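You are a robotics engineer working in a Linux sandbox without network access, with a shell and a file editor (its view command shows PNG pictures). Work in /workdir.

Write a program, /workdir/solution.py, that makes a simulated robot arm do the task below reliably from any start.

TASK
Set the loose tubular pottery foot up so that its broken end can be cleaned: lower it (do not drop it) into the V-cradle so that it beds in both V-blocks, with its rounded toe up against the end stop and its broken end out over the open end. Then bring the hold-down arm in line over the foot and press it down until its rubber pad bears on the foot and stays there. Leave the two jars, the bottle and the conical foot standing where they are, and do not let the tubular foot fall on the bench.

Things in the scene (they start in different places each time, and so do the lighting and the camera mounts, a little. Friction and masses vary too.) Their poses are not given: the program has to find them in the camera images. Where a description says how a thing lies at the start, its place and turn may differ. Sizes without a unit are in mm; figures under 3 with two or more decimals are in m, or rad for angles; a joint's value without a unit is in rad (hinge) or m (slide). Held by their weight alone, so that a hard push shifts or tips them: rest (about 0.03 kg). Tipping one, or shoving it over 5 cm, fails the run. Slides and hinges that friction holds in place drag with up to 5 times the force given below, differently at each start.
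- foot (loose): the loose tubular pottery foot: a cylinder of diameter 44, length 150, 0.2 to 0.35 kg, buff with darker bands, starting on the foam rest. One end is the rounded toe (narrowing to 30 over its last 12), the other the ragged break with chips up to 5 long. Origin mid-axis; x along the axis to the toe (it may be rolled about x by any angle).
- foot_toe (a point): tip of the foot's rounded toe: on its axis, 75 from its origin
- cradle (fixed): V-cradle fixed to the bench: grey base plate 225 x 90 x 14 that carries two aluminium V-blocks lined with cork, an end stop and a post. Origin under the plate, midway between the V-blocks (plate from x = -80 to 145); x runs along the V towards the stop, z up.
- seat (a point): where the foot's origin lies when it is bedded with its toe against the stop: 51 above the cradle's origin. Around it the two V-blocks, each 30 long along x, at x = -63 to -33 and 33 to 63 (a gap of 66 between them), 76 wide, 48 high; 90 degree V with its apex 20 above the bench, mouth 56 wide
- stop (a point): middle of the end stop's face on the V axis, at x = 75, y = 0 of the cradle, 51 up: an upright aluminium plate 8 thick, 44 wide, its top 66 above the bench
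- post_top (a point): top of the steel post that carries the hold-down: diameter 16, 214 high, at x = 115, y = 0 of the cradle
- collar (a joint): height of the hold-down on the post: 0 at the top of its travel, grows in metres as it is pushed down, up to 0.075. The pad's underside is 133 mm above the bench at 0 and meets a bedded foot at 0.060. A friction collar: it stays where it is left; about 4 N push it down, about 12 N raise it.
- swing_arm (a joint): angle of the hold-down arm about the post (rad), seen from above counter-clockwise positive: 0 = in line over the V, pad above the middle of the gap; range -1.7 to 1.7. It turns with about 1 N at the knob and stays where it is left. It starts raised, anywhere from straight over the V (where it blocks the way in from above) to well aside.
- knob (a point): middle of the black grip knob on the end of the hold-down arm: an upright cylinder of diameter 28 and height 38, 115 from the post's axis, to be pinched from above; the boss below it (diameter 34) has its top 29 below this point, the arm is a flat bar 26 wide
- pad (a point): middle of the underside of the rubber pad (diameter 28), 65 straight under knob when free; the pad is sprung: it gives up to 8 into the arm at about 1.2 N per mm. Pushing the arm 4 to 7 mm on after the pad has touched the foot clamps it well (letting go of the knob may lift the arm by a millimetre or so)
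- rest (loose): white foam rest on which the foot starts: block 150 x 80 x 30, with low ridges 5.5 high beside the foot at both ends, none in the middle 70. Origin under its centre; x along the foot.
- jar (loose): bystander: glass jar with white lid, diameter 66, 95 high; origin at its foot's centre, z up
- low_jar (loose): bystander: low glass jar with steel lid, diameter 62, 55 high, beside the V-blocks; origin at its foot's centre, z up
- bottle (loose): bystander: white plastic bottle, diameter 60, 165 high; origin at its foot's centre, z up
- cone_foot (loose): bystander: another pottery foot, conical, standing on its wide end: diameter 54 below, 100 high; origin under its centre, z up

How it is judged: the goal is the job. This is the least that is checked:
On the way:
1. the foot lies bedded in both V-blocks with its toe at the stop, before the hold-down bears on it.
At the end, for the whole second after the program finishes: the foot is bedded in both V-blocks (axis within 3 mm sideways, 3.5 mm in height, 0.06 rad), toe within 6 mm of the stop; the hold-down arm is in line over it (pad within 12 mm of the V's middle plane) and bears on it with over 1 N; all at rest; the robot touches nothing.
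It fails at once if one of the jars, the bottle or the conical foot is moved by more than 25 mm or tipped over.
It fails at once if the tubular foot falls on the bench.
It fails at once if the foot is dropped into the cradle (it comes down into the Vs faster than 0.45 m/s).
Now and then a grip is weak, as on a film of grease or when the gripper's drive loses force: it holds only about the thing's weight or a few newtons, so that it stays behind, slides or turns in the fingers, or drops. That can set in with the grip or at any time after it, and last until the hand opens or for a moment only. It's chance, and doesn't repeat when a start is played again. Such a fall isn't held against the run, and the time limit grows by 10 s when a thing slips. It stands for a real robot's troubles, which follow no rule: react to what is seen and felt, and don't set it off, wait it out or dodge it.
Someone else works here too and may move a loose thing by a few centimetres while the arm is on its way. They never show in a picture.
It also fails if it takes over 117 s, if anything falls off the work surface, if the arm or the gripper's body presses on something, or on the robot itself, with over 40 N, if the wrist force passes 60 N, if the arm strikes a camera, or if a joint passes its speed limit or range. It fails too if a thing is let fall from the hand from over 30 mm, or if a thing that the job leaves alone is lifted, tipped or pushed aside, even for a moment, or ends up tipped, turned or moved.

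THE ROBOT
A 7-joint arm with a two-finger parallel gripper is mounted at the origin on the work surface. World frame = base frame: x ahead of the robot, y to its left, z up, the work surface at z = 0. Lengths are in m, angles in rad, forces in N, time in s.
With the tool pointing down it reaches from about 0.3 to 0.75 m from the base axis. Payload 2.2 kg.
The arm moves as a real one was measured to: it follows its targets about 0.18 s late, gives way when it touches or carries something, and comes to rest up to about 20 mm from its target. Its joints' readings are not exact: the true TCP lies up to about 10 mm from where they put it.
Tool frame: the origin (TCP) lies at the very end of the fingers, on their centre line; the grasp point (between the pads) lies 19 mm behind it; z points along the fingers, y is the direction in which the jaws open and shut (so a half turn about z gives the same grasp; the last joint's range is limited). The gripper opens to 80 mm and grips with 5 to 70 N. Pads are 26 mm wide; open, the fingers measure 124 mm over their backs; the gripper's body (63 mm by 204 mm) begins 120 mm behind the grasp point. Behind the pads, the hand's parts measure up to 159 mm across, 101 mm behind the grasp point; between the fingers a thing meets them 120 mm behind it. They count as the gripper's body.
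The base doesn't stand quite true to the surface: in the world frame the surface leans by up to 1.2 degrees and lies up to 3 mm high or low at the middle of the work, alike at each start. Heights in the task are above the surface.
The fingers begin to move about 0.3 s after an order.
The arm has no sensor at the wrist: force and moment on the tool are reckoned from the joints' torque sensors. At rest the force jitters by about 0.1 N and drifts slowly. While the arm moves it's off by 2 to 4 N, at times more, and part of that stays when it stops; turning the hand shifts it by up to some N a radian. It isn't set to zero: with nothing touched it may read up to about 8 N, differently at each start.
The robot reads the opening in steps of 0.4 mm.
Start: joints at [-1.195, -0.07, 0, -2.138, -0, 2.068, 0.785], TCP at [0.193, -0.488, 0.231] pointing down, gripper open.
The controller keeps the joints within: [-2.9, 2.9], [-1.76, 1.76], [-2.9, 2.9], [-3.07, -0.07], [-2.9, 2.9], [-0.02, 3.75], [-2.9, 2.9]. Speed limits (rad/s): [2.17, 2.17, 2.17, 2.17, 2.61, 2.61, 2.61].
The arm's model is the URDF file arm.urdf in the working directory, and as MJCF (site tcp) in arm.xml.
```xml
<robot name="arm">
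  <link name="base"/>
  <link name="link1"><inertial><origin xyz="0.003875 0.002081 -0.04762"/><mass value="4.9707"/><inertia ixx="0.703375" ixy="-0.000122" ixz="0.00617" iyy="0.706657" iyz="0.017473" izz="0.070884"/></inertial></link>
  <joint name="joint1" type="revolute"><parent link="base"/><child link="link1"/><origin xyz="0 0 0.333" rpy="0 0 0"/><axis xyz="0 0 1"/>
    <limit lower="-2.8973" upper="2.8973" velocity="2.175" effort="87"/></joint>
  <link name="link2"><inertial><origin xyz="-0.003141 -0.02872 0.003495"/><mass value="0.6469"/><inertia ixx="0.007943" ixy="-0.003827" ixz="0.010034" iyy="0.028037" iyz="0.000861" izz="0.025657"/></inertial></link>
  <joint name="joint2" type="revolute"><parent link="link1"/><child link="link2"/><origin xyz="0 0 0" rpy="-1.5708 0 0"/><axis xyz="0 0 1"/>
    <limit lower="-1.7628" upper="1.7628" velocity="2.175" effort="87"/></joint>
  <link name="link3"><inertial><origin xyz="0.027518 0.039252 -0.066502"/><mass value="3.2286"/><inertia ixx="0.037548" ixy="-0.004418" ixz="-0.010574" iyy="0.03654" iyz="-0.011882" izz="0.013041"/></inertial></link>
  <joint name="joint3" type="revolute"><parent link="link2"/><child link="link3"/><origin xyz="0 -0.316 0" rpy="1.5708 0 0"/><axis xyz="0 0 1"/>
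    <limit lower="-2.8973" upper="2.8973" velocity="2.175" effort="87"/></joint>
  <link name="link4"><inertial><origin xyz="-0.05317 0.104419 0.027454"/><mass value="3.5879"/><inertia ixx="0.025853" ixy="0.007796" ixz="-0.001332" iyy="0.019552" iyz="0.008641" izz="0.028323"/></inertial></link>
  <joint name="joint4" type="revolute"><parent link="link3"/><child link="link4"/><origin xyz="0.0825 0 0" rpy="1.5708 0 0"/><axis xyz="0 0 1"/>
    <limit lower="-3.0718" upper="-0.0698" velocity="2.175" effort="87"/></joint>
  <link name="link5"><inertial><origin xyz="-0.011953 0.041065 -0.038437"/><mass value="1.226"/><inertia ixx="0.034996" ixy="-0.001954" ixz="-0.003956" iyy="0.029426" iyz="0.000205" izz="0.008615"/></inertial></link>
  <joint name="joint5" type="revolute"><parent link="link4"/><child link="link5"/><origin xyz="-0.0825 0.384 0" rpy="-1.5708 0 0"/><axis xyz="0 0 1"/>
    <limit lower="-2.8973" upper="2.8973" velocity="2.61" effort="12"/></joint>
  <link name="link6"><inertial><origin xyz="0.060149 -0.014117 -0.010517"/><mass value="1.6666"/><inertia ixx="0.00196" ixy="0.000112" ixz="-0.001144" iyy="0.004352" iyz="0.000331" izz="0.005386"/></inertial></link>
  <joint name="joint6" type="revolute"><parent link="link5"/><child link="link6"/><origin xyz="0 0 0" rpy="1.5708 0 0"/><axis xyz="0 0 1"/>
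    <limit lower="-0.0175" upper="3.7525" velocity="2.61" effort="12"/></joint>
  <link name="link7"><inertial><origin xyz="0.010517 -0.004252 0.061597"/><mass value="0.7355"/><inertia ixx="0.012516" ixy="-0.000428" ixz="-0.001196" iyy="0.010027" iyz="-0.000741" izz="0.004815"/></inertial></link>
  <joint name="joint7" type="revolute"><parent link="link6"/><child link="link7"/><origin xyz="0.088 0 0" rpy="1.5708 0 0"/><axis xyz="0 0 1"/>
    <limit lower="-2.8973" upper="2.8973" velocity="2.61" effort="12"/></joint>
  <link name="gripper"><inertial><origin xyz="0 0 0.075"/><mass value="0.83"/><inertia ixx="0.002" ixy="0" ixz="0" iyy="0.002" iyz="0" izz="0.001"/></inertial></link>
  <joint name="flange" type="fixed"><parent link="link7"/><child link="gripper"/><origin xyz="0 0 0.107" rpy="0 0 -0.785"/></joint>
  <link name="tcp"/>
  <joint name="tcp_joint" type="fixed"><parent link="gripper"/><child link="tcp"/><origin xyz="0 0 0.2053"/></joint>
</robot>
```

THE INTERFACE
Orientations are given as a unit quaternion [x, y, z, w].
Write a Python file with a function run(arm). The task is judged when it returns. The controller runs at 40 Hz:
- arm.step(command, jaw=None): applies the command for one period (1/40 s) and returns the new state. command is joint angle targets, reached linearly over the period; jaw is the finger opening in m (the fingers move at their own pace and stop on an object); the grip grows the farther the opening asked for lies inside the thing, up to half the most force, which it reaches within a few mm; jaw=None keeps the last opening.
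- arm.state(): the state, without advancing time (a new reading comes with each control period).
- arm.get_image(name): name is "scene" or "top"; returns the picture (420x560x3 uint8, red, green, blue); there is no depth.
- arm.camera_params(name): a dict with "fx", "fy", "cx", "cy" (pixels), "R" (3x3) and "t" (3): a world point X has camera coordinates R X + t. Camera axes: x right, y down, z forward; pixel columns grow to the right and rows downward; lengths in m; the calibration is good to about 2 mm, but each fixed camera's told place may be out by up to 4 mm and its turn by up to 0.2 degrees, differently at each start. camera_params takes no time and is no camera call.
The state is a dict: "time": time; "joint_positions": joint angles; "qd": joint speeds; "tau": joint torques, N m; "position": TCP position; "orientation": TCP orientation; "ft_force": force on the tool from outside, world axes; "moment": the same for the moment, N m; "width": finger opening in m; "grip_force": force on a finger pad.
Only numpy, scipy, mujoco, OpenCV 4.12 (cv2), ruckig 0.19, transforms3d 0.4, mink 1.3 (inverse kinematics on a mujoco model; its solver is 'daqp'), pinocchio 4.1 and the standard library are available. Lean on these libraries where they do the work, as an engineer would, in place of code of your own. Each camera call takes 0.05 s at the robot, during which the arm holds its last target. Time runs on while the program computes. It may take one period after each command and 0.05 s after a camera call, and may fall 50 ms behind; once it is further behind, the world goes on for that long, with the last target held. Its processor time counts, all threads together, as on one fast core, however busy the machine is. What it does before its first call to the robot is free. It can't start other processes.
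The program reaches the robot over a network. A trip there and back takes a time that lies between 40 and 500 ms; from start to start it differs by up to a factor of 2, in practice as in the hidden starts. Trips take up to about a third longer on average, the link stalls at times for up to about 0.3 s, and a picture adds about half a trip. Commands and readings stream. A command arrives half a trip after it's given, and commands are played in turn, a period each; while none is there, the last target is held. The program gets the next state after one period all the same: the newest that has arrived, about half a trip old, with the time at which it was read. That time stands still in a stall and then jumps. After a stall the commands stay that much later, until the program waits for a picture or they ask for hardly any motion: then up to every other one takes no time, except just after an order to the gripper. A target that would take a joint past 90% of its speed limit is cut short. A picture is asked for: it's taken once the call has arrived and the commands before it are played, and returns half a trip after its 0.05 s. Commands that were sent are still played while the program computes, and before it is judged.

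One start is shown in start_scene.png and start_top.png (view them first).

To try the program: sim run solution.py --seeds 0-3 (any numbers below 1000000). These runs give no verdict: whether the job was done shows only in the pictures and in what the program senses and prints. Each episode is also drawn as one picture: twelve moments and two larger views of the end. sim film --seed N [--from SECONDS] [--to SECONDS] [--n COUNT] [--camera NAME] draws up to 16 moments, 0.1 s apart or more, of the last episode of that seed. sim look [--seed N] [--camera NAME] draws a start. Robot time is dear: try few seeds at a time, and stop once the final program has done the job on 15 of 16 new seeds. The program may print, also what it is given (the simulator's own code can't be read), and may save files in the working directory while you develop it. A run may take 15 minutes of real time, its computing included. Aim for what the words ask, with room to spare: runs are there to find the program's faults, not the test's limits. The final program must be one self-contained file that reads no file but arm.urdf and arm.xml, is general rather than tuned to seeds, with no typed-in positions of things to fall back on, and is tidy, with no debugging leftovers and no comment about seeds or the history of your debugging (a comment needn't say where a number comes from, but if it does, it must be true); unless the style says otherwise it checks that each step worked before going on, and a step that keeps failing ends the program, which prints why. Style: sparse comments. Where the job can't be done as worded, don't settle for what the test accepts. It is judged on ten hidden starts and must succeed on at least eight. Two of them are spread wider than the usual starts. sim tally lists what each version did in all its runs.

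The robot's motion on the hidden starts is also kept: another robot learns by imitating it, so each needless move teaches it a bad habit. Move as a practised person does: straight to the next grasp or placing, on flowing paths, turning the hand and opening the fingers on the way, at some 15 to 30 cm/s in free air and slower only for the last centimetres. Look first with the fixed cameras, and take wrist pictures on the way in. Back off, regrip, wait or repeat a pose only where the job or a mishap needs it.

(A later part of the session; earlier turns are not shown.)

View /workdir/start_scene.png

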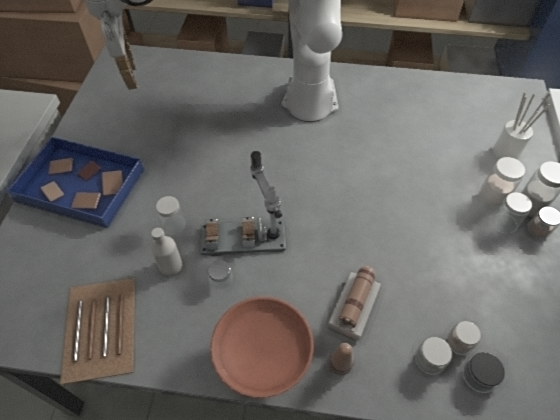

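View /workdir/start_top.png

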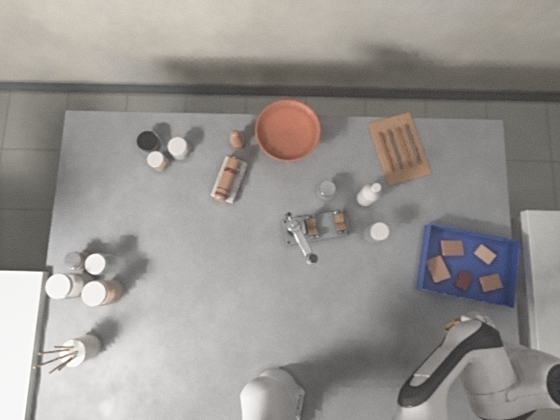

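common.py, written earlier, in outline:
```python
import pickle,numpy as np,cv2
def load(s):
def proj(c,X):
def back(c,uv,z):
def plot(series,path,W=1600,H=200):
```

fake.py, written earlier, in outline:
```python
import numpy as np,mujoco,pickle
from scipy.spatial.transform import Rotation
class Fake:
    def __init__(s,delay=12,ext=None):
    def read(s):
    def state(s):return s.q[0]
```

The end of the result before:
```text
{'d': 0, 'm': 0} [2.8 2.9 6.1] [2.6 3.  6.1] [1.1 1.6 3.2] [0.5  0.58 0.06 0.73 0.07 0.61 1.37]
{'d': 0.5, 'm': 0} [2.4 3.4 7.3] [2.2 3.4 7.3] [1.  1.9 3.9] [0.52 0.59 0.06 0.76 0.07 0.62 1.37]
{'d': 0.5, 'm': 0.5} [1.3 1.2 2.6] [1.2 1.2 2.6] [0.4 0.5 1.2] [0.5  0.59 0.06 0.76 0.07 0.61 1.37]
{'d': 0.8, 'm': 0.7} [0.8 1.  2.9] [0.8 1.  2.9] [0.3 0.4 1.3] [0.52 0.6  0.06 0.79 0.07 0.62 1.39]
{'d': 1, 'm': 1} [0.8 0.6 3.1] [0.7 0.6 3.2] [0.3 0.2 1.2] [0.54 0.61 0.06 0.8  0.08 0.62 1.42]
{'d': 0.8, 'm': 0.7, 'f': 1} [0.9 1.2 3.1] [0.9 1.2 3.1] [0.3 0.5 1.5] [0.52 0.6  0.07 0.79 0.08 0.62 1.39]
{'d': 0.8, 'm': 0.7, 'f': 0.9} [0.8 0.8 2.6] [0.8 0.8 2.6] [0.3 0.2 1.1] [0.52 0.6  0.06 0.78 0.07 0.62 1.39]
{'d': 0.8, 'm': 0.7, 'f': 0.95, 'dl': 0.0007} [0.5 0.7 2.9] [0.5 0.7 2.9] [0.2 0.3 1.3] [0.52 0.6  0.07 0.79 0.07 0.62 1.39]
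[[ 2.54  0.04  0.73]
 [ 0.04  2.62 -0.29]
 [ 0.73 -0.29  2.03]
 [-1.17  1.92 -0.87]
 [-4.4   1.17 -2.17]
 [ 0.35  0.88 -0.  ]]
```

```bash
cd /workdir; cat > solution.py <<'E'
"""Bed the tubular pottery foot in the V-cradle and clamp it with the hold-down."""
import itertools
from dataclasses import dataclass, replace

import cv2
import mink
import mujoco
import numpy as np
import ruckig
from scipy.spatial.transform import Rotation

cv2.setNumThreads(1)

AHEAD, LEFT, UP = np.eye(3)


class Mishap(Exception):
    """A step did not work; it may be tried again."""


def rot(yaw, pitch=0.0, roll=0.0):
    return Rotation.from_euler("ZYX", [yaw, pitch, roll]).as_matrix()


def wrap(angle):
    return (angle + np.pi) % (2 * np.pi) - np.pi


# Shapes, given in mm. A part is (corners of a convex body, warmth of colour, darkness).

RING = np.c_[np.cos(np.arange(16) * np.pi / 8), np.sin(np.arange(16) * np.pi / 8), np.zeros(16)]


def box(xs, ys, zs):
    return np.array(list(itertools.product(xs, ys, zs))) / 1000


def upright(x, y, *levels):
    return np.vstack([RING * r + (x, y, z) for z, r in levels]) / 1000


def lying(*levels):
    return upright(0, 0, *levels)[:, [2, 0, 1]]


def placed(parts, R, p):
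    return [(points @ R.T + p, warm, dark) for points, warm, dark in parts]


BLOCKS = ((-63, -33), (33, 63))
BASE = (
    [(upright(x, y, (14, 4), (16, 4)), 0, 0.7) for x in (-69.5, 135) for y in (-35.5, 35.5)]
    + [(upright(115, 0, (14, 16), (27, 16)), 0, 0.8)]
    + [(box(xs, (-38, 38), (14, 48)), 0, 0) for xs in BLOCKS]
    + [(np.vstack([box(xs, [0], [20]), box(xs, [y], [46])]), 1, 0) for xs in BLOCKS for y in (-26, 26)]
    + [(upright(x, y, (48, 3.2)), 0, 0.6) for x in (-48, 48) for y in (-32, 32)]
    + [(box((75, 83), (-22, 22), (14, 66)), 0, 0), (upright(115, 0, (27, 8), (80, 8)), 0, 0)]
)
HOLD_DOWN = [
    (upright(-115, 0, (133, 13), (141, 13)), 0, 1.2),
    (upright(0, 0, (134, 15), (147, 15)), 0, 0.9),
    (upright(0, 0, (147, 18), (172, 18)), 0, 0),
    (lying((33.5, 8.7), (42, 8.7)) + 0.1585 * UP, 0, 0.8),
    (box((-115, 0), (-13, 13), (153, 165)), 0, 0),
    (upright(-115, 0, (150, 17), (169, 17)), 0, 0),
    (upright(0, 0, (172, 8), (214, 8)), 0, 0),
    (upright(-115, 0, (177, 12.2), (213, 12.2), (215.5, 10.4)), 0, 0.8),
]
FOOT = [(lying((a, 21.6), (b, 21.6)), 1, dark) for a, b, dark in
        ((-76.5, -38.3, 0), (-38.3, -23.4, 0.6), (-23.4, 35.2, 0), (35.2, 38.9, 0.6), (38.9, 51.3, 0), (51.3, 60.6, 0.6))]
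FOOT.append((lying((60.6, 21.6), (63, 21.6), (70, 20), (73.5, 15)), 1, 0))
FINGER = np.vstack([box((-x, x), (0, back), [z])
                    for x, back, z in ((13, 2.5, 0), (13, 20, -35), (11, 38, -77), (11, 40, -116))])
HAND = [(np.vstack([box((-16, 16), (-98, 98), [-134]), box((-28, 28), (-102, 102), (-175, -200))]), 0, 0),
        (upright(0, 0, (-205, 44), (-330, 44)), 0, 0)]

POST = 0.115 * AHEAD
SEAT = 0.051 * UP
KNOB_HEIGHT = 0.198
PAD_TOUCH = 0.060
WORK_MIDDLE = 0.5 * AHEAD


@dataclass
class Foot:
    p: np.ndarray
    yaw: float
    pitch: float = 0.0

    @property
    def axis(self):
        return rot(self.yaw, self.pitch)[:, 0]

    def parts(self, view):
        R = rot(self.yaw, self.pitch)
        return placed(FOOT if (view.eye - self.p) @ R[:, 0] > 0 else FOOT[::-1], R, self.p)


@dataclass
class Cradle:
    xy: np.ndarray
    yaw: float
    lean: tuple = (0.0, 0.0)
    swing: float = 0.0
    collar: float = 0.0

    def __post_init__(self):
        self.R = rot(0, *self.lean) @ rot(self.yaw)
        self.p = np.r_[self.xy, self.bench(self.xy)]

    def bench(self, p):
        return -self.R[:2, 2] @ (p[:2] - WORK_MIDDLE[:2])

    def world(self, points):
        return points @ self.R.T + self.p

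    def local(self, points):
        return (points - self.p) @ self.R

    def knob(self, swing):
        return self.world(POST - rot(swing) @ POST + (KNOB_HEIGHT - self.collar) * UP)

    def base(self):
        return placed(BASE, self.R, self.p)

    def hold_down(self):
        return placed(HOLD_DOWN, self.R @ rot(self.swing), self.world(POST - self.collar * UP))


def hand_parts(view, R, p, width):
    """The far finger, the near finger, then the hand and wrist."""
    near = np.sign((view.eye - p) @ R[:, 1])
    fingers = [((FINGER + width / 2 * LEFT) * (1, side, 1), 0.85, 0) for side in (-near, near)]
    return placed(fingers + HAND, R, p)


# Vision: paint the shapes as a camera would see them and move them until they match the picture.

COLOUR_BLUR = 1.6
DETAIL_BLUR = 3.0
CELL = 0.004
GRID = np.stack(np.meshgrid(np.arange(0.16, 0.86, CELL), np.arange(-0.6, 0.6, CELL), [0.0], indexing="ij"), -1)[:, :, 0]


def blur(image, sigma):
    return cv2.GaussianBlur(image, (0, 0), sigma, borderType=cv2.BORDER_REPLICATE) if sigma else image


class View:
    """A picture as two layers: warmth of colour, and dark detail."""

    def __init__(self, image, camera):
        self.R = np.array(camera["R"])
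        self.eye = -self.R.T @ np.array(camera["t"])
        self.f = np.array([camera["fx"], camera["fy"]])
        self.c = np.array([camera["cx"], camera["cy"]])
        rgb = image.astype(np.float32)
        grey = cv2.cvtColor(rgb, cv2.COLOR_RGB2GRAY) + 5
        chroma = (rgb[..., 0] - 0.5 * (rgb[..., 1] + rgb[..., 2])) / blur(grey, COLOUR_BLUR)
        self.warm = (chroma - np.median(chroma[120:340:4, 120:440:4])) / 0.35
        self.dark = -np.log(grey)
        self.detail = self.dark - blur(self.dark, DETAIL_BLUR)
        self.trust = np.ones_like(grey)

    def project(self, points):
        X = (points - self.eye) @ self.R.T
        return X[..., :2] / X[..., 2:] * self.f + self.c

    def sample(self, layer, points):
        return cv2.remap(layer, self.project(points).astype(np.float32), None, cv2.INTER_LINEAR)

    def window(self, parts, margin):
        uv = self.project(np.vstack([part[0] for part in parts]))
        size = np.array(self.warm.shape[::-1])
        lo = np.clip(uv.min(0) - margin, 0, size - 8).astype(int)
        return lo, np.clip(uv.max(0) + margin, lo + 8, size).astype(int)

    def paint(self, parts, lo, hi, fine):
        """Layers of warmth, darkness and cover; later parts hide earlier ones."""
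        w, h = map(int, hi - lo)
        canvas = np.zeros((h * fine, w * fine, 3), np.uint8)
        for points, warm, dark in parts:
            uv = ((self.project(points) - lo + 0.5) * fine - 0.5) * 16
            cv2.fillConvexPoly(canvas, cv2.convexHull(uv.astype(np.int32)), (200 * warm, 200 * dark, 200), shift=4)
        return cv2.resize(canvas, (w, h), interpolation=cv2.INTER_AREA).astype(np.float32) / 200

    def cover(self, parts):
        painted = self.paint(parts, np.zeros(2), np.array(self.warm.shape[::-1]), 1)
        return cv2.dilate(painted[..., 2], np.ones((7, 7)))

    def predict(self, parts, lo, hi, sigma):
        painted = self.paint(parts, lo, hi, 2 if sigma > 1 else 4)
        dark = blur(painted[..., 1], 0.5)
        return blur(np.dstack([blur(painted[..., 0], COLOUR_BLUR), dark - blur(dark, DETAIL_BLUR)]), sigma)


def fit(views, scene, start, steps, blurs, spread=np.inf, layers=(0.7, 1)):
    """Robust Gauss-Newton, coarse to fine. scene(view, x) gives (all parts, the parts of interest).

    Returns x and the correlation of each layer, averaged over the views.
    """
    x, steps = np.array(start, float), np.array(steps)
    prior = (0.3 * steps / spread) ** 2
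    for sigma in blurs:
        rows, errors, match = [], [], np.zeros(2)
        for view in views:
            parts, wanted = scene(view, x)
            lo, hi = view.window(wanted, 6 + 2 * sigma)
            crop = np.s_[lo[1]:hi[1], lo[0]:hi[0]]
            seen = blur(np.dstack([view.warm[crop], view.detail[crop]]), sigma)
            trust = view.trust[crop] * (blur(view.paint(wanted, lo, hi, 1)[..., 2], 2 + sigma) > 0.05)
            model = view.predict(parts, lo, hi, sigma)
            slopes = np.stack([view.predict(scene(view, x + d)[0], lo, hi, sigma)
                               - view.predict(scene(view, x - d)[0], lo, hi, sigma) for d in np.diag(steps)], -1) / 2
            for k in np.flatnonzero(layers):
                m, s = trust * model[..., k], trust * seen[..., k]
                gain = max(np.vdot(m, s) / (np.vdot(m, m) + 1e-6), 0.3)
                error = s - gain * m
                weight = layers[k] * trust / np.sqrt(1 + (error / 0.2) ** 2)
                rows.append((gain * weight[..., None] * slopes[:, :, k]).reshape(-1, len(x)))
                errors.append((weight * error).ravel())
                match[k] += np.vdot(m, s) / np.sqrt(np.vdot(m, m) * np.vdot(s, s) + 1e-9) / len(views)
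        A, b = np.vstack(rows), np.concatenate(errors)
        x += steps * np.linalg.solve(A.T @ A + np.diag(prior + 1e-3), A.T @ b - prior * (x - start) / steps)
    return x, match


def warm_spots(views, height, inside, around, count):
    """The places and headings at which a warm pattern best stands out against grey."""
    warm = sum(view.sample(np.clip(4 * np.abs(view.warm) - 1.6, -1, 1) * view.trust, GRID + height * UP) for view in views)
    u, v = np.meshgrid(*[np.arange(-22, 23) * CELL] * 2, indexing="ij")
    yaws = np.arange(24) * np.pi / 24
    maps = []
    for yaw in yaws:
        x, y = np.abs(u * np.cos(yaw) + v * np.sin(yaw)), np.abs(v * np.cos(yaw) - u * np.sin(yaw))
        pattern = inside(x, y)
        border = around(x, y) & ~pattern
        maps.append(cv2.filter2D(warm, -1, (pattern / pattern.sum() - border / border.sum()).astype(np.float32)))
    best, turn = np.max(maps, 0), np.argmax(maps, 0)
    for _ in range(count):
        cell = np.unravel_index(best.argmax(), best.shape)
        yield GRID[cell] + height * UP, yaws[turn[cell]]
        best[np.linalg.norm(GRID - GRID[cell], axis=-1) < 0.025] = -np.inf


def find_hold_down(views, cradle, collars, behind=lambda view: [], before=lambda view: []):
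    swing, collar = np.meshgrid(np.linspace(-1.7, 1.7, 86), collars)
    score = 0
    for view in views:
        spots = blur(view.dark, 2) - blur(view.dark, 6)
        for radius, height, weight in ((-0.115, 0.202, 1), (0.038, 0.158, 0.5)):
            points = POST + np.stack([radius * np.cos(swing), radius * np.sin(swing), height - collar], -1)
            score = score + weight * view.sample(spots, cradle.world(points))

    def scene(view, x):
        arm = replace(cradle, swing=x[0], collar=x[1]).hold_down()
        return cradle.base() + behind(view) + arm + before(view), arm

    fits = []
    for _ in range(3):
        i = score.argmax()
        fits.append(fit(views, scene, [swing.flat[i], collar.flat[i]], [0.01, 0.002], (2, 1, 0), layers=(0, 1)))
        score[np.abs(swing - swing.flat[i]) < 0.15] = -np.inf
    x, _ = max(fits, key=lambda f: f[1][1])
    return replace(cradle, swing=x[0], collar=x[1])


def find_cradle(top, front):
    """Also returns the shift of the top camera that makes the two cameras agree."""
    views = [top, front]

    def scene(view, x):
        cradle = Cradle(x[:2], x[2], *([x[5:7], *x[7:]] if len(x) > 5 else []))
        parts = cradle.base() + (cradle.hold_down() if len(x) > 5 else [])
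        parts = placed(parts, np.eye(3), np.r_[x[3:5], 0]) if view is top else parts
        return parts, parts

    steps = [0.001, 0.001, 0.015, 0.001, 0.001, 0.005, 0.005, 0.01, 0.002]
    spread = np.array([1, 1, 1, 0.01, 0.01, 0.015, 0.015, 1, 1])
    corks = warm_spots(views, 0.036, lambda x, y: (abs(x - 0.048) < 0.015) & (y < 0.026),
                       lambda x, y: (x < 0.08) & (y < 0.045), 6)
    for p, yaw in corks:
        x, match = max((fit(views, scene, [*p[:2], yaw + flip, 0, 0], steps[:5], (3, 2, 1, 0), spread[:5])
                        for flip in (0, np.pi)), key=lambda f: f[1][1])
        if match[0] < 0.7:
            continue
        arm = find_hold_down(views, Cradle(x[:2], x[2]), np.arange(0, 0.03, 0.005))
        x, match = fit(views, scene, [*x, 0, 0, arm.swing, arm.collar], steps, (2, 1, 0, 0), spread)
        if match[0] > 0.8 and match[1] > 0.35:
            return Cradle(x[:2], x[2], x[5:7], *x[7:]), np.r_[x[3:5], 0]
    raise Mishap("the cradle is not to be seen")


def fit_foot(views, guess, behind, before):
    """With one view the foot keeps the guess's height and pitch. Returns None if it does not match."""
    free = 5 if len(views) > 1 else 3
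    start = np.array([*guess.p[:2], guess.yaw, guess.p[2], guess.pitch])

    def foot_at(x):
        x = np.r_[x, start[free:]]
        return Foot(x[[0, 1, 3]], x[2], x[4])

    def scene(view, x):
        parts = foot_at(x).parts(view)
        return behind(view) + parts + before(view), parts

    x, match = fit(views, scene, start[:free], [0.001, 0.001, 0.015, 0.0015, 0.025][:free], (3, 2, 1, 0, 0))
    return foot_at(x) if match[0] > 0.9 and match[1] > 0.3 else None


def find_foot(views, height, behind, before):
    tubes = warm_spots(views, height, lambda x, y: (x < 0.075) & (y < 0.021), lambda x, y: (x < 0.085) & (y < 0.04), 4)
    for p, yaw in tubes:
        for flip in (0, np.pi):
            foot = fit_foot(views, Foot(p, yaw + flip), behind, before)
            if foot:
                return foot
    return None


# Motion. A pose is [x, y, z, yaw, pitch, roll] of the fingertips; at pitch = roll = 0 they point down.

DT = 1 / 40
DOWN = np.diag([1.0, -1.0, -1.0])
POSE_SCALE = np.array([1, 1, 1, 0.18, 0.25, 0.25])

# The arm's springs, damping, friction and sag, fitted to recordings of its motion in free air.
JOINT_STIFFNESS = np.diag([36, 32.5, 80, 25, 43, 25, 10])
JOINT_DAMPING = np.diag([4.9, 6.1, 5, 5.4, 3.6, 2.3, 0.8])
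HAND_STIFFNESS = np.diag([317] * 3 + [20] * 3)
HAND_DAMPING = np.diag([29] * 3 + [2.9] * 3)
HAND_CENTRE = 0.115
FRICTION = np.array([0.61, 1.09, 0.67, 0.83, 1.07, 0.67, 0.59])
SAG_TORQUE = np.array([0, -0.71, 0, 0.71, 0, 0, 0])
SAG_FORCE = 1.05


def shifted(pose, by):
    return np.r_[pose[:3] + by, pose[3:]]


def at_height(pose, z):
    return np.r_[pose[:2], z, pose[3:]]


def rounded(poses, radius):
    path = [poses[0]]
    u = np.linspace(0, 1, 40)[:, None]
    for a, b, c in zip(poses, poses[1:], poses[2:]):
        into, out = (b + (end - b) * min(0.5, radius / (np.linalg.norm((end - b)[:3]) + 1e-9)) for end in (a, c))
        path.extend((1 - u) ** 2 * into + 2 * u * (1 - u) * b + u ** 2 * out)
    return np.array(path + [poses[-1]])


def wrist_cost(current, poses):
    """How far the last joint must turn to pass through the poses, plus a penalty near its limits."""
    joint = np.array([np.arctan2(p[1], p[0]) - p[3] + np.pi / 4 for p in [current, *poses]])
    return np.abs(np.diff(joint)).sum() + 30 * np.maximum(np.abs(joint[1:]) - 2.7, 0).sum()


class Robot:
    """Moves the arm in the cameras' frame, offsetting its targets against friction, lag and load."""

    def __init__(self, arm):
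        self.arm = arm
        self.model = mujoco.MjModel.from_xml_path("arm.xml")
        self.model.jnt_range[:] += [0.08, -0.08]
        self.ik = mink.Configuration(self.model)
        self.goal = mink.FrameTask("tcp", "site", 1.0, 0.5)
        self.elbow = mink.PostureTask(self.model, [0, 0, 0.03, 0, 0, 0, 0])
        self.elbow.set_target(np.zeros(7))
        self.limits = [mink.ConfigurationLimit(self.model)]
        self.state = arm.state()
        self.ik.update(self.state["joint_positions"])
        self.offset = np.zeros(3)
        self.pose = np.r_[self.position, np.arctan2(self.R[1, 0], self.R[0, 0]), 0, 0]
        self.qd, self.qdd, self.drag = np.zeros((3, 7))
        self.lift = 0.0
        self.jaw = None

    @property
    def position(self):
        return self.state["position"] + self.offset

    @property
    def R(self):
        return Rotation.from_quat(self.state["orientation"]).as_matrix()

    @property
    def force(self):
        return np.array(self.state["ft_force"])

    @property
    def width(self):
        return self.state["width"]

    @property
    def slow(self):
        return np.abs(self.state["qd"]).max() < 0.12

    def set_offset(self, offset):
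        self.pose = shifted(self.pose, offset - self.offset)
        self.offset = offset

    def send(self, pose):
        self.pose = np.array(pose, float)
        p, R = self.pose[:3] - self.offset, rot(*pose[3:]) @ DOWN
        self.goal.set_target(mink.SE3.from_rotation_and_translation(mink.SO3.from_matrix(R), p))
        before = self.ik.q
        for _ in range(2):
            velocity = mink.solve_ik(self.ik, [self.goal, self.elbow], DT, "daqp", 1e-6, limits=self.limits)
            self.ik.integrate_inplace(velocity, DT)
        q, data = self.ik.q, self.ik.data
        qd = (q - before) / DT
        self.qdd += 0.3 * ((qd - self.qd) / DT - self.qdd)
        self.qd = qd
        self.drag = np.clip(self.drag + np.clip((q - before) / 0.001, -0.4, 0.4), -1, 1)

        mujoco.mj_forward(self.model, data)
        tip, hand, inertia = np.zeros((3, 7)), np.zeros((6, 7)), np.zeros(7)
        mujoco.mj_jacSite(self.model, data, tip, None, self.model.site("tcp").id)
        mujoco.mj_jac(self.model, data, hand[:3], hand[3:], p - HAND_CENTRE * R[:, 2], self.model.body("gripper").id)
        mujoco.mj_mulM(self.model, data, inertia, self.qdd)
        torque = (0.92 * FRICTION * self.drag + SAG_TORQUE + tip[2] * (SAG_FORCE + self.lift)
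                  + 0.8 * (inertia + (JOINT_DAMPING + hand.T @ HAND_DAMPING @ hand) @ qd))
        target = q + np.linalg.solve(JOINT_STIFFNESS + hand.T @ HAND_STIFFNESS @ hand, torque)
        self.state = self.arm.step(np.clip(target, *(self.model.jnt_range + [-0.05, 0.05]).T), self.jaw)

    def wait(self, seconds, until=lambda: False):
        for _ in range(round(seconds / DT)):
            if until():
                return True
            self.send(self.pose)
        return until()

    def glide(self, *poses, speed=0.27, radius=0.06, closing=None, abort=lambda: False):
        """Flow through the poses. Orders the jaws to `closing` in time for the arrival; brakes on abort()."""
        path = rounded([self.pose, *poses], radius)
        along = np.r_[0, np.cumsum(np.linalg.norm(np.diff(path, axis=0) * POSE_SCALE, axis=1) + 1e-9)]
        timing, now, then = ruckig.Ruckig(1, DT), ruckig.InputParameter(1), ruckig.OutputParameter(1)
        now.target_position = [along[-1]]
        now.max_velocity, now.max_acceleration, now.max_jerk = [speed], [0.55], [2.5]
        result, aborted = ruckig.Result.Working, False
        while result == ruckig.Result.Working:
            result = timing.update(now, then)
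            then.pass_to_input(now)
            if closing is not None and then.trajectory.duration - then.time < 0.25:
                self.jaw = closing
            self.send([np.interp(then.new_position[0], along, column) for column in path.T])
            if not aborted and abort():
                now.control_interface, aborted = ruckig.ControlInterface.Velocity, True
        return not aborted

    def feel(self, direction, reach, ease=np.zeros(3), speed=0.02):
        """Creep along direction until something resists, blending in the sideways shift `ease`."""
        least = np.inf
        for k in range(round(reach / speed / DT)):
            self.send(shifted(self.pose, direction * speed * DT * min(1, (k + 1) / 5) + ease * 0.2 * 0.8 ** k))
            resistance = -self.force @ direction
            if self.slow and k > 8:
                least = min(least, resistance)
                if resistance - least > 3.5 and np.abs(self.state["qd"]).max() < 0.02:
                    return True
        return False


# The job.

TRAVEL = 0.25
GRIP_DEPTH = 0.014
FOOT_OPEN, FOOT_SHUT = 0.068, 0.034
KNOB_OPEN, KNOB_SHUT = 0.060, 0.018
FOOT_WEIGHT = 2.7
CLEAR_SWING, ASIDE = 1.1, 1.3
TRIES = 4


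class Job:
    def __init__(self, arm):
        self.arm = arm
        self.robot = Robot(arm)
        self.home = self.robot.pose.copy()
        self.top_shift = np.zeros(3)
        self.clutter = 0
        self.cradle = self.foot = None

    def look(self, name="scene"):
        view = View(self.arm.get_image(name), self.arm.camera_params(name))
        self.robot.state = self.arm.state()
        if name == "top":
            view.eye -= self.top_shift
        else:
            view.trust -= self.clutter
        return view

    def pause_and_look(self):
        self.robot.wait(0.1)
        return self.look()

    def fixture(self, view):
        return self.cradle.base() + self.cradle.hold_down()

    def hand(self, view, shift=(0, 0)):
        robot = self.robot
        return hand_parts(view, robot.R, robot.position + np.r_[shift, 0], robot.width)

    def survey(self):
        self.clutter = 0
        top, front = self.look("top"), self.look()
        if self.cradle is None:
            self.cradle, self.top_shift = find_cradle(top, front)
            top.eye -= self.top_shift
        else:
            self.cradle = find_hold_down([top, front], self.cradle, self.cradle.collar + np.arange(-0.01, 0.02, 0.005))
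        self.foot = find_foot([top, front], 0.045, lambda view: self.cradle.base(), lambda view: self.cradle.hold_down())
        if self.foot is None:
            raise Mishap("the foot is not to be seen")
        known = front.cover(self.cradle.base() + self.foot.parts(front) + self.hand(front))
        self.clutter = cv2.dilate((front.warm > 0.25) * (1 - known), np.ones((5, 5)))
        print("survey", np.round(self.cradle.p, 4), round(self.cradle.yaw, 3), np.round(self.cradle.lean, 3), round(self.cradle.swing, 3), round(self.cradle.collar, 4), self.foot)  # DEV

    def locate_hand(self, view):
        rest = self.cradle.base() + self.foot.parts(view) + self.cradle.hold_down()

        def scene(view, x):
            hand = self.hand(view, x)
            return rest + hand, hand[:2]

        x, match = fit([view], scene, [0, 0], [0.001, 0.001], (4, 3, 2, 1, 0, 0), layers=(1, 0))
        print("hand", np.round(self.robot.state["time"], 1), np.round((self.robot.offset[:2] + x) * 1e3, 1), np.round(match, 2))  # DEV
        if match[0] > 0.8 and np.linalg.norm(self.robot.offset[:2] + x) < 0.03:
            self.robot.set_offset(self.robot.offset + np.r_[x, 0])

    def follow_foot(self, view):
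        """Find the foot again, at the height it had; returns how far it has moved."""
        def behind(view):
            return self.cradle.base()

        def before(view):
            return self.cradle.hold_down() + self.hand(view)

        foot = fit_foot([view], self.foot, behind, before)
        if foot is None:
            view.trust *= 1 - view.cover(self.hand(view))
            foot = find_foot([view], self.foot.p[2], behind, before)
        if foot is None:
            raise Mishap("the foot is not where it was")
        moved, self.foot = np.linalg.norm(foot.p - self.foot.p), foot
        print("foot", foot, round(moved * 1e3, 1))  # DEV
        return moved

    def travel(self, goal, **options):
        """Up, across above everything on the bench, and down."""
        here = self.robot.pose
        poses = [goal]
        if np.linalg.norm((goal - here)[:2]) > 0.045:
            height = max(TRAVEL, goal[2])
            poses = [at_height(pose, height) for pose in (here, goal) if pose[2] < height - 0.025] + poses
        return self.robot.glide(*poses, **options)

    def shut(self, width):
        robot = self.robot
        robot.wait(2.5, lambda: robot.state["grip_force"] > 20 and robot.width < width + 0.004 or robot.width < width - 0.005)
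        print("shut", round(robot.state["time"], 1), round(robot.width, 4), round(robot.state["grip_force"], 1), np.round((robot.position - robot.pose[:3]) * 1e3, 1))  # DEV
        return abs(robot.width - width) < 0.004 and robot.state["grip_force"] > 15

    def release(self, opening, pose=None):
        robot = self.robot
        robot.jaw, start, lift = opening, robot.pose, robot.lift
        for u in np.linspace(0, 1, 13)[1:]:
            robot.lift = (1 - u) * lift
            robot.send(start if pose is None else start + (pose - start) * u * u * (3 - 2 * u))
        if not robot.wait(2.5, lambda: robot.width > opening - 0.018):
            raise Mishap("the fingers do not open")

    # The foot

    def obstacles(self):
        blocks = box(np.r_[-63:-32:10, 33:64:10], (-38, -28, 28, 38), [48])
        stop = box((75, 83), np.r_[-22:23:11], [66])
        arm = [points for points, _, _ in self.cradle.hold_down()]
        return np.vstack([self.cradle.world(np.vstack([blocks, stop, upright(115, 0, (214, 8))])), *arm])

    def plan_grasp(self):
        """The plainest grasp that keeps the hand clear. Returns its pose and the hand's yaw at the cradle."""
        foot, points = self.foot, self.obstacles()
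        options = []
        for along, roll in itertools.product((0, -0.009, 0.009, -0.018, 0.018), (0, -0.12, 0.12, -0.24, 0.24)):
            R = rot(foot.yaw, foot.pitch, roll)
            tip = foot.p + along * R[:, 0] - (GRIP_DEPTH - 0.015 * abs(roll)) * R[:, 2]
            x, y, z = ((points - tip) @ R).T
            heights = (0, 0.035, 0.077, 0.11, 0.111, 0.128, 0.129)
            back = np.interp(z, heights, np.array([3, 20, 38, 40, 46, 46, 68]) / 1000) + FOOT_OPEN / 2
            side = np.interp(z, heights, np.array([13, 13, 13, 13, 20, 20, 32]) / 1000)
            room = np.max([np.abs(x) - side, np.abs(y) - back, -2 * z], 0).min()
            options.append((4 * max(0.014 - room, 0) + 0.5 * abs(along) + 0.04 * abs(roll), tip, roll))
        _, tip, roll = min(options, key=lambda option: option[0])
        turn = wrap(self.cradle.yaw - foot.yaw)
        ways = []
        for half_turns, extra in itertools.product(range(-3, 4), (0, -2 * np.pi * np.sign(turn))):
            yaw, sign = foot.yaw + half_turns * np.pi, (-1) ** half_turns
            ways.append((np.r_[tip, yaw, sign * foot.pitch, sign * roll], np.r_[self.cradle.p, yaw + turn + extra]))
        grasp, place = min(ways, key=lambda way: wrist_cost(self.robot.pose, way))
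        return grasp, place[3]

    def pick(self):
        robot = self.robot
        robot.jaw = FOOT_OPEN
        for _ in range(TRIES):
            grasp, _ = self.plan_grasp()
            self.travel(shifted(grasp, rot(*grasp[3:]) @ UP * 0.085))
            view = self.pause_and_look()
            self.locate_hand(view)
            moved = self.follow_foot(view)
            if moved > 0.005:
                self.locate_hand(view)
            grasp, end_yaw = self.plan_grasp()
            if moved < 0.06 and abs(grasp[3] - robot.pose[3]) < 0.6:
                break
        robot.glide(shifted(grasp, rot(*grasp[3:]) @ UP * 0.055), grasp, speed=0.15, closing=FOOT_SHUT)
        if not self.shut(0.044) or robot.position[2] > grasp[2] + 0.008:
            raise Mishap("the fingers have no firm hold of the foot")
        return rot(self.foot.yaw, self.foot.pitch).T @ (self.foot.p - robot.position) * (1, 0, 1), end_yaw

    def dropped(self):
        return self.robot.width < 0.039

    def look_in_hand(self, held, sign):
        """Where the foot's origin lies from the fingertips, in the hand's frame, and its pitch there."""
        robot, view = self.robot, self.pause_and_look()
        R = robot.R @ DOWN * (sign, sign, 1)
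        yaw, pitch, _ = Rotation.from_matrix(R).as_euler("ZYX")
        base, arm = self.cradle.base(), self.cradle.hold_down()

        def scene(view, x):
            far, *near = self.hand(view, x[:2])
            foot = Foot(robot.position + np.r_[x[:2], 0] + R @ (x[2], 0, x[3]), yaw, pitch + x[4]).parts(view)
            return base + [far] + foot + arm + near, foot + [far, near[0]]

        steps, spread = [0.001, 0.001, 0.001, 0.002, 0.03], np.array([0.003, 0.003, 1, 0.001, 1])
        for tilt in (0, -0.4, 0.4, -0.8, 0.8):
            x, match = fit([view], scene, [0, 0, held[0], held[2], tilt], steps, (3, 2, 1, 0, 0), spread)
            print("in hand", np.round(held * 1e3, 1), np.round(x * 1e3, 1), np.round(match, 2))  # DEV
            if match[0] > 0.88 and match[1] > 0.2:
                robot.set_offset(robot.offset + np.r_[x[:2], 0])
                return np.array([x[2], 0, x[3]]), x[4]
        raise Mishap("the foot is not to be seen in the hand")

    def place(self, held, yaw):
        robot, cradle = self.robot, self.cradle
        sign = np.sign(np.cos(yaw - cradle.yaw))
        pitch = 0.0

        def pose(back, up):
            tip = cradle.world(SEAT - back * AHEAD + up * UP) - rot(cradle.yaw, pitch) @ held
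            return np.r_[tip, yaw, sign * pitch, 0]

        robot.lift = FOOT_WEIGHT
        if not self.travel(pose(0.010, 0.06), abort=self.dropped):
            raise Mishap("the foot slipped out of the fingers")
        held, tilt = self.look_in_hand(held, sign)
        if abs(tilt) > 0.1:
            pitch = np.clip(-tilt, -0.5, 0.1)
        if self.dropped() or not robot.glide(pose(0.008, 0.035), pose(0.008, 0.008), speed=0.1, abort=self.dropped):
            raise Mishap("the foot slipped out of the fingers")
        along = cradle.R[:, 0]
        at_stop = robot.feel(along, 0.035)
        print("stop", at_stop, round(robot.state["time"], 1), np.round(cradle.local(robot.position + rot(cradle.yaw, pitch) @ held) * 1e3, 1))  # DEV
        bedded = robot.feel(-UP, 0.04, along * ((robot.position - robot.pose[:3]) @ along + 0.004))
        print("bed", bedded, round(robot.state["time"], 1), np.round(cradle.local(robot.position + rot(cradle.yaw, pitch) @ held) * 1e3, 1))  # DEV
        self.foot = Foot(cradle.world(SEAT), cradle.yaw)
        self.release(FOOT_OPEN, at_height(robot.pose, robot.position[2] - 0.002))

    def seated(self):
        x, y, z = self.cradle.local(self.foot.p) - SEAT
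        print("seated", np.round([x * 1e3, y * 1e3, z * 1e3], 1), round(wrap(self.foot.yaw - self.cradle.yaw), 3))  # DEV
        return abs(x) < 0.004 and abs(y) < 0.004 and abs(z) < 0.006 and abs(wrap(self.foot.yaw - self.cradle.yaw)) < 0.05

    # The hold-down

    def knob_path(self, swing):
        """Poses that pinch the knob across the arm and carry it to the given angle."""
        cradle = self.cradle
        path = np.array([np.r_[cradle.knob(a) - 0.014 * UP, cradle.yaw + a, 0, 0]
                         for a in np.linspace(cradle.swing, swing, 12)])
        return min((path + [0, 0, 0, k * np.pi, 0, 0] for k in range(-3, 4)),
                   key=lambda way: wrist_cost(self.robot.pose, way[[0, -1]]))

    def reach_knob(self, swing):
        self.travel(shifted(self.knob_path(swing)[0], 0.06 * UP))
        view = self.pause_and_look()
        self.locate_hand(view)
        return view

    def swing_to(self, swing):
        robot, path = self.robot, self.knob_path(swing)
        robot.jaw = KNOB_OPEN
        robot.glide(shifted(path[0], 0.042 * UP), path[0], speed=0.15, closing=KNOB_SHUT)
        if not self.shut(0.028) or robot.position[2] > path[0, 2] + 0.012:
            raise Mishap("the fingers have no firm hold of the knob")
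        robot.glide(*path[1:], speed=0.3)

    def hand_swing(self):
        x, y, _ = POST - self.cradle.local(self.robot.position)
        return np.arctan2(y, x)

    def aside_angle(self):
        def cost(swing):
            knob = self.cradle.knob(swing)
            x, y, _ = (knob - self.foot.p) @ rot(self.foot.yaw)
            room = max(abs(x) - 0.05, abs(y) - 0.12)
            return (abs(swing - self.cradle.swing) + 100 * max(0.025 - room, 0)
                    + 30 * max(np.linalg.norm(knob[:2]) - 0.69, 0))

        return min((-ASIDE, ASIDE), key=cost)

    def swing_aside(self):
        swing = self.aside_angle()
        self.robot.jaw = KNOB_OPEN
        self.reach_knob(swing)
        self.swing_to(swing)
        self.release(KNOB_OPEN)
        self.cradle.swing = self.hand_swing()
        print("aside", round(self.robot.state["time"], 1), round(self.cradle.swing, 3))  # DEV

    def press(self):
        """Push the knob down, keeping it over the V, until the pad's spring is felt giving way."""
        robot, cradle = self.robot, self.cradle
        give = 0.002
        across = cradle.R[:, 1]
        touch = robot.pose[2] - (PAD_TOUCH - cradle.collar)
        aim, speed, load, zero = robot.pose[2], 0.0, 0.0, robot.force[2]
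        depths, loads = [], []
        for k in range(round(12 / DT)):
            z = robot.position[2]
            load += 0.25 * (robot.force[2] - zero - load)
            if not depths or touch - z > depths[-1]:
                depths.append(touch - z)
                loads.append(load)
            rises = np.diff(np.interp(depths[-1] - np.array([0.0036, 0.0018, 0]), depths, loads))
            if depths[-1] > -0.001 and (rises.min() > 1.2 and rises.sum() > 3.4 or load > 36):
                print("press", round(robot.state["time"], 1), round(depths[-1] * 1e3, 1), np.round(rises, 1), round(load, 1), np.round(cradle.local(robot.position) * 1e3, 1))  # DEV
                return
            if depths[-1] > 0.03 or load > 40:
                break
            speed += np.clip(np.clip(1.5 * (z - touch - 0.008), 0.015, 0.07) - speed, -0.3 * DT, 0.3 * DT)
            aim -= speed * DT
            height = min(robot.pose[2], aim + give * load)
            robot.lift = (aim - height) / give
            stray = cradle.local(robot.position)[1] if k > 16 else 0
            robot.send(shifted(at_height(robot.pose, height), -across * np.clip(stray, -0.01, 0.01) * DT))
        raise Mishap("the pad was not felt to meet the foot")

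    def clamp(self):
        robot = self.robot
        self.swing_to(0)
        self.press()
        robot.wait(0.3)
        self.release(KNOB_OPEN, shifted(np.r_[robot.position, robot.pose[3:]], -0.005 * UP))
        robot.glide(shifted(robot.pose, 0.10 * UP))
        view = self.pause_and_look()
        self.cradle = find_hold_down([view], self.cradle, np.arange(0.0, 0.075, 0.005), self.foot.parts, self.hand)
        print("final", round(self.cradle.swing, 3), round(self.cradle.collar, 4))  # DEV
        self.follow_foot(view)
        self.seated()

    def run(self):
        self.survey()
        if abs(self.cradle.swing) < CLEAR_SWING:
            self.swing_aside()
        self.place(*self.pick())
        view = self.reach_knob(0)
        self.follow_foot(view)
        self.seated()
        self.clamp()


def run(arm):
    try:
        Job(arm).run()
    except Mishap as mishap:
        print("Stopped:", mishap)
E
cat > devtail.py <<'E'

import pickle,time,traceback
_run=run
_R={'log':[],'pics':[]}
_send=Robot.send
def _s(self,pose):
    _send(self,pose);_R['log'].append((self.arm.last,np.r_[self.pose[:3]-self.offset,self.pose[3:]],self.state,self.offset.copy(),self.lift))
Robot.send=_s
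class _A:
    def __init__(s,a):s.a=a;s.state=a.state;s.camera_params=a.camera_params
    def step(s,c,j=None):s.last=c;return s.a.step(c,j)
    def get_image(s,n):
        im=s.a.get_image(n);_R['pics'].append((n,im,s.a.state(),len(_R['log'])));return im
def run(arm):
    try:_run(_A(arm))
    except Exception: print(traceback.format_exc())
    _R['cam']={c:arm.camera_params(c) for c in('top','scene')}
    tag=f"{time.time():.2f}";print('log',tag)
    pickle.dump(_R,open(f'logs/r_{tag}.pkl','wb'))
E
cat > go.sh <<'E'
#!/bin/bash
cd /workdir; cat solution.py devtail.py > dev.py; sim run dev.py --seeds $1 | tee /tmp/out.txt
awk '/^seed .*ran|^seed [0-9]+:/{s=$2; sub(":","",s)} /^ *log /{system("mv logs/r_"$2".pkl logs/seed"s".pkl")}' /tmp/out.txt
E
chmod +x go.sh
cat > t4.py <<'E'
from common import *
import solution as S,time,sys
from fake import Fake
class A(Fake):
    def __init__(s,cam,im):super().__init__();s.cam,s.im=cam,im
    def get_image(s,n):return s.im[n]
    def camera_params(s,n):return s.cam[n]
if __name__=='__main__':
  for s in range(16):
    j=S.Job(A(*load(s)));t=time.process_time();print(s,end=' ');j.survey();print('   ',round(time.process_time()-t,2),np.round(j.top_shift*1e3,1),round((j.foot.p[2]-j.cradle.bench(j.foot.p))*1e3,1),np.round(j.plan_grasp()[0]-np.r_[j.foot.p,0,0,0],3),j.aside_angle())
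E
OMP_NUM_THREADS=1 python t4.py
```

```text
0 survey [ 0.5577 -0.1005  0.0015] 1.278 [-0.01  -0.009] 0.181 0.0131 Foot(p=array([0.62201155, 0.22385105, 0.04956529]), yaw=2.2173348652371905, pitch=-0.013805955128060219)
    0.47 [11.9  0.8  0. ] 50.4 [-0.     0.    -0.014 -0.924  0.014 -0.   ] 1.3
1 survey [ 0.4454  0.1891 -0.0028] 1.844 [-0.011 -0.012] -0.221 0.0223 Foot(p=array([ 0.61416092, -0.135361  ,  0.05526267]), yaw=1.6624799110819057, pitch=0.02773183643483463)
    0.46 [-4.8  6.   0. ] 52.4 [ 0.    -0.    -0.014 -1.479 -0.028 -0.   ] -1.3
2 survey [ 0.5364 -0.0939  0.0011] 1.326 [-0.011 -0.008] -0.94 0.0009 Foot(p=array([0.57003386, 0.23844412, 0.0509566 ]), yaw=0.32271509505578466, pitch=0.008242418478856943)
    0.46 [ 6.4 -3.6  0. ] 52.0 [-0.    -0.    -0.014  0.323  0.008  0.   ] -1.3
3 survey [ 0.4774  0.2602 -0.0028] 1.618 [-0.013 -0.01 ] -0.541 0.0154 Foot(p=array([ 0.48274341, -0.13421894,  0.05498544]), yaw=0.6209336604639208, pitch=0.012069702546681464)
    0.46 [-0.1 -1.4  0. ] 53.9 [-0.    -0.    -0.014  0.621  0.012  0.   ] -1.3
4 survey [ 0.5754 -0.1371  0.0022] 1.315 [-0.012 -0.01 ] -0.198 0.003 Foot(p=array([0.57745065, 0.13298896, 0.05245884]), yaw=0.6564610319966968, pitch=0.01831461718211499)
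    0.47 [ 2.1 -1.5  0. ] 52.9 [-0.    -0.    -0.014  0.656  0.018  0.   ] -1.3
5 survey [ 0.6138  0.1338 -0.0008] 1.441 [-0.007 -0.012] 0.225 -0.003 Foot(p=array([ 0.56764688, -0.24817641,  0.05475387]), yaw=5.970659813927832, pitch=0.002329619517405783)
    0.53 [1.1 0.9 0. ] 51.2 [-0.     0.    -0.014 -0.313  0.002  0.   ] -1.3
6 survey [ 0.6327 -0.2052  0.0045] 1.496 [-0.014 -0.013] -0.053 0.008 Foot(p=array([0.53827576, 0.13954291, 0.05027826]), yaw=1.213042950642253, pitch=0.008577707484948004)
    0.41 [-2.1 -1.4  0. ] 51.6 [-0.    -0.    -0.014  1.213  0.009  0.   ] -1.3
7 survey [ 0.5527  0.2883 -0.0034] 1.403 [-0.011 -0.014] -0.258 0.0093 Foot(p=array([ 0.49612409, -0.10189573,  0.05644876]), yaw=2.5129802352247155, pitch=0.017668682916144023)
    0.44 [ 1.1 -3.1  0. ] 55.1 [ 0.    -0.    -0.014  2.513  0.018  0.   ] -1.3
8 survey [ 0.6104 -0.1959  0.0042] 1.74 [-0.012 -0.015] -0.006 0.0091 Foot(p=array([0.55041709, 0.07725659, 0.05093403]), yaw=0.8463333857149187, pitch=-0.002456539588944992)
    0.42 [-3.1 -1.4  0. ] 51.5 [ 0.     0.    -0.014  0.846 -0.002  0.   ] -1.3
9 survey [ 0.4812  0.3205 -0.0022] 1.735 [-0.013 -0.006] -0.553 0.0 Foot(p=array([ 0.65651482, -0.24530449,  0.05798415]), yaw=2.6349919742296737, pitch=0.016333923971422123)
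    0.43 [ 6.7 -2.2  0. ] 54.5 [ 0.    -0.    -0.014 -0.507 -0.016 -0.   ] -1.3
10 survey [ 0.4976 -0.2552  0.0034] 1.356 [-0.01  -0.013] -1.042 0.0139 Foot(p=array([0.58652998, 0.13474085, 0.05251035]), yaw=2.397475108764513, pitch=0.015479094032550787)
    0.45 [-2.3 -4.   0. ] 53.5 [ 0.    -0.    -0.014 -0.744 -0.015 -0.   ] -1.3
11 survey [ 0.5048 -0.1902  0.0023] 1.287 [-0.01  -0.012] -0.327 0.0004 Foot(p=array([0.58192814, 0.14141536, 0.05073078]), yaw=0.43919070870337446, pitch=0.0016856332616605337)
    0.43 [-0.3  1.2  0. ] 51.6 [-0.    -0.    -0.014  0.439  0.002  0.   ] -1.3
12 survey [ 0.4451  0.2777 -0.0048] 1.377 [-0.018 -0.014] 0.426 0.0042 Foot(p=array([ 0.48774009, -0.23919152,  0.05383032]), yaw=0.20428452162632071, pitch=0.015954919869431795)
    0.42 [-1.9  3.2  0. ] 50.7 [-0.    -0.    -0.014  0.204  0.016  0.   ] 1.3
13 survey [ 0.5993  0.1644 -0.0006] 1.425 [-0.015 -0.013] -0.89 0.0006 Foot(p=array([ 0.59690051, -0.16492287,  0.05657809]), yaw=5.75746679728884, pitch=-0.02435417858719643)
    0.5 [4.2 1.4 0. ] 53.0 [ 0.    -0.    -0.014 -0.526 -0.024  0.   ] -1.3
14 survey [ 0.4871  0.2672 -0.004 ] 1.788 [-0.013 -0.014] 0.727 -0.002 Foot(p=array([ 0.63667432, -0.08410701,  0.05446965]), yaw=2.387590897034402, pitch=0.023771840217693574)
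    0.43 [-0.4  0.2  0. ] 51.5 [ 0.    -0.    -0.014 -0.754 -0.024 -0.   ] 1.3
15 survey [ 0.5122 -0.2307  0.0023] 1.294 [-0.007 -0.01 ] -0.805 0.0173 Foot(p=array([0.52093337, 0.13713855, 0.0488644 ]), yaw=0.7189481433704097, pitch=-0.0077338960751416625)
    0.43 [ 0.3 -0.2  0. ] 50.0 [ 0.     0.    -0.014  0.719 -0.008  0.   ] -1.3
```

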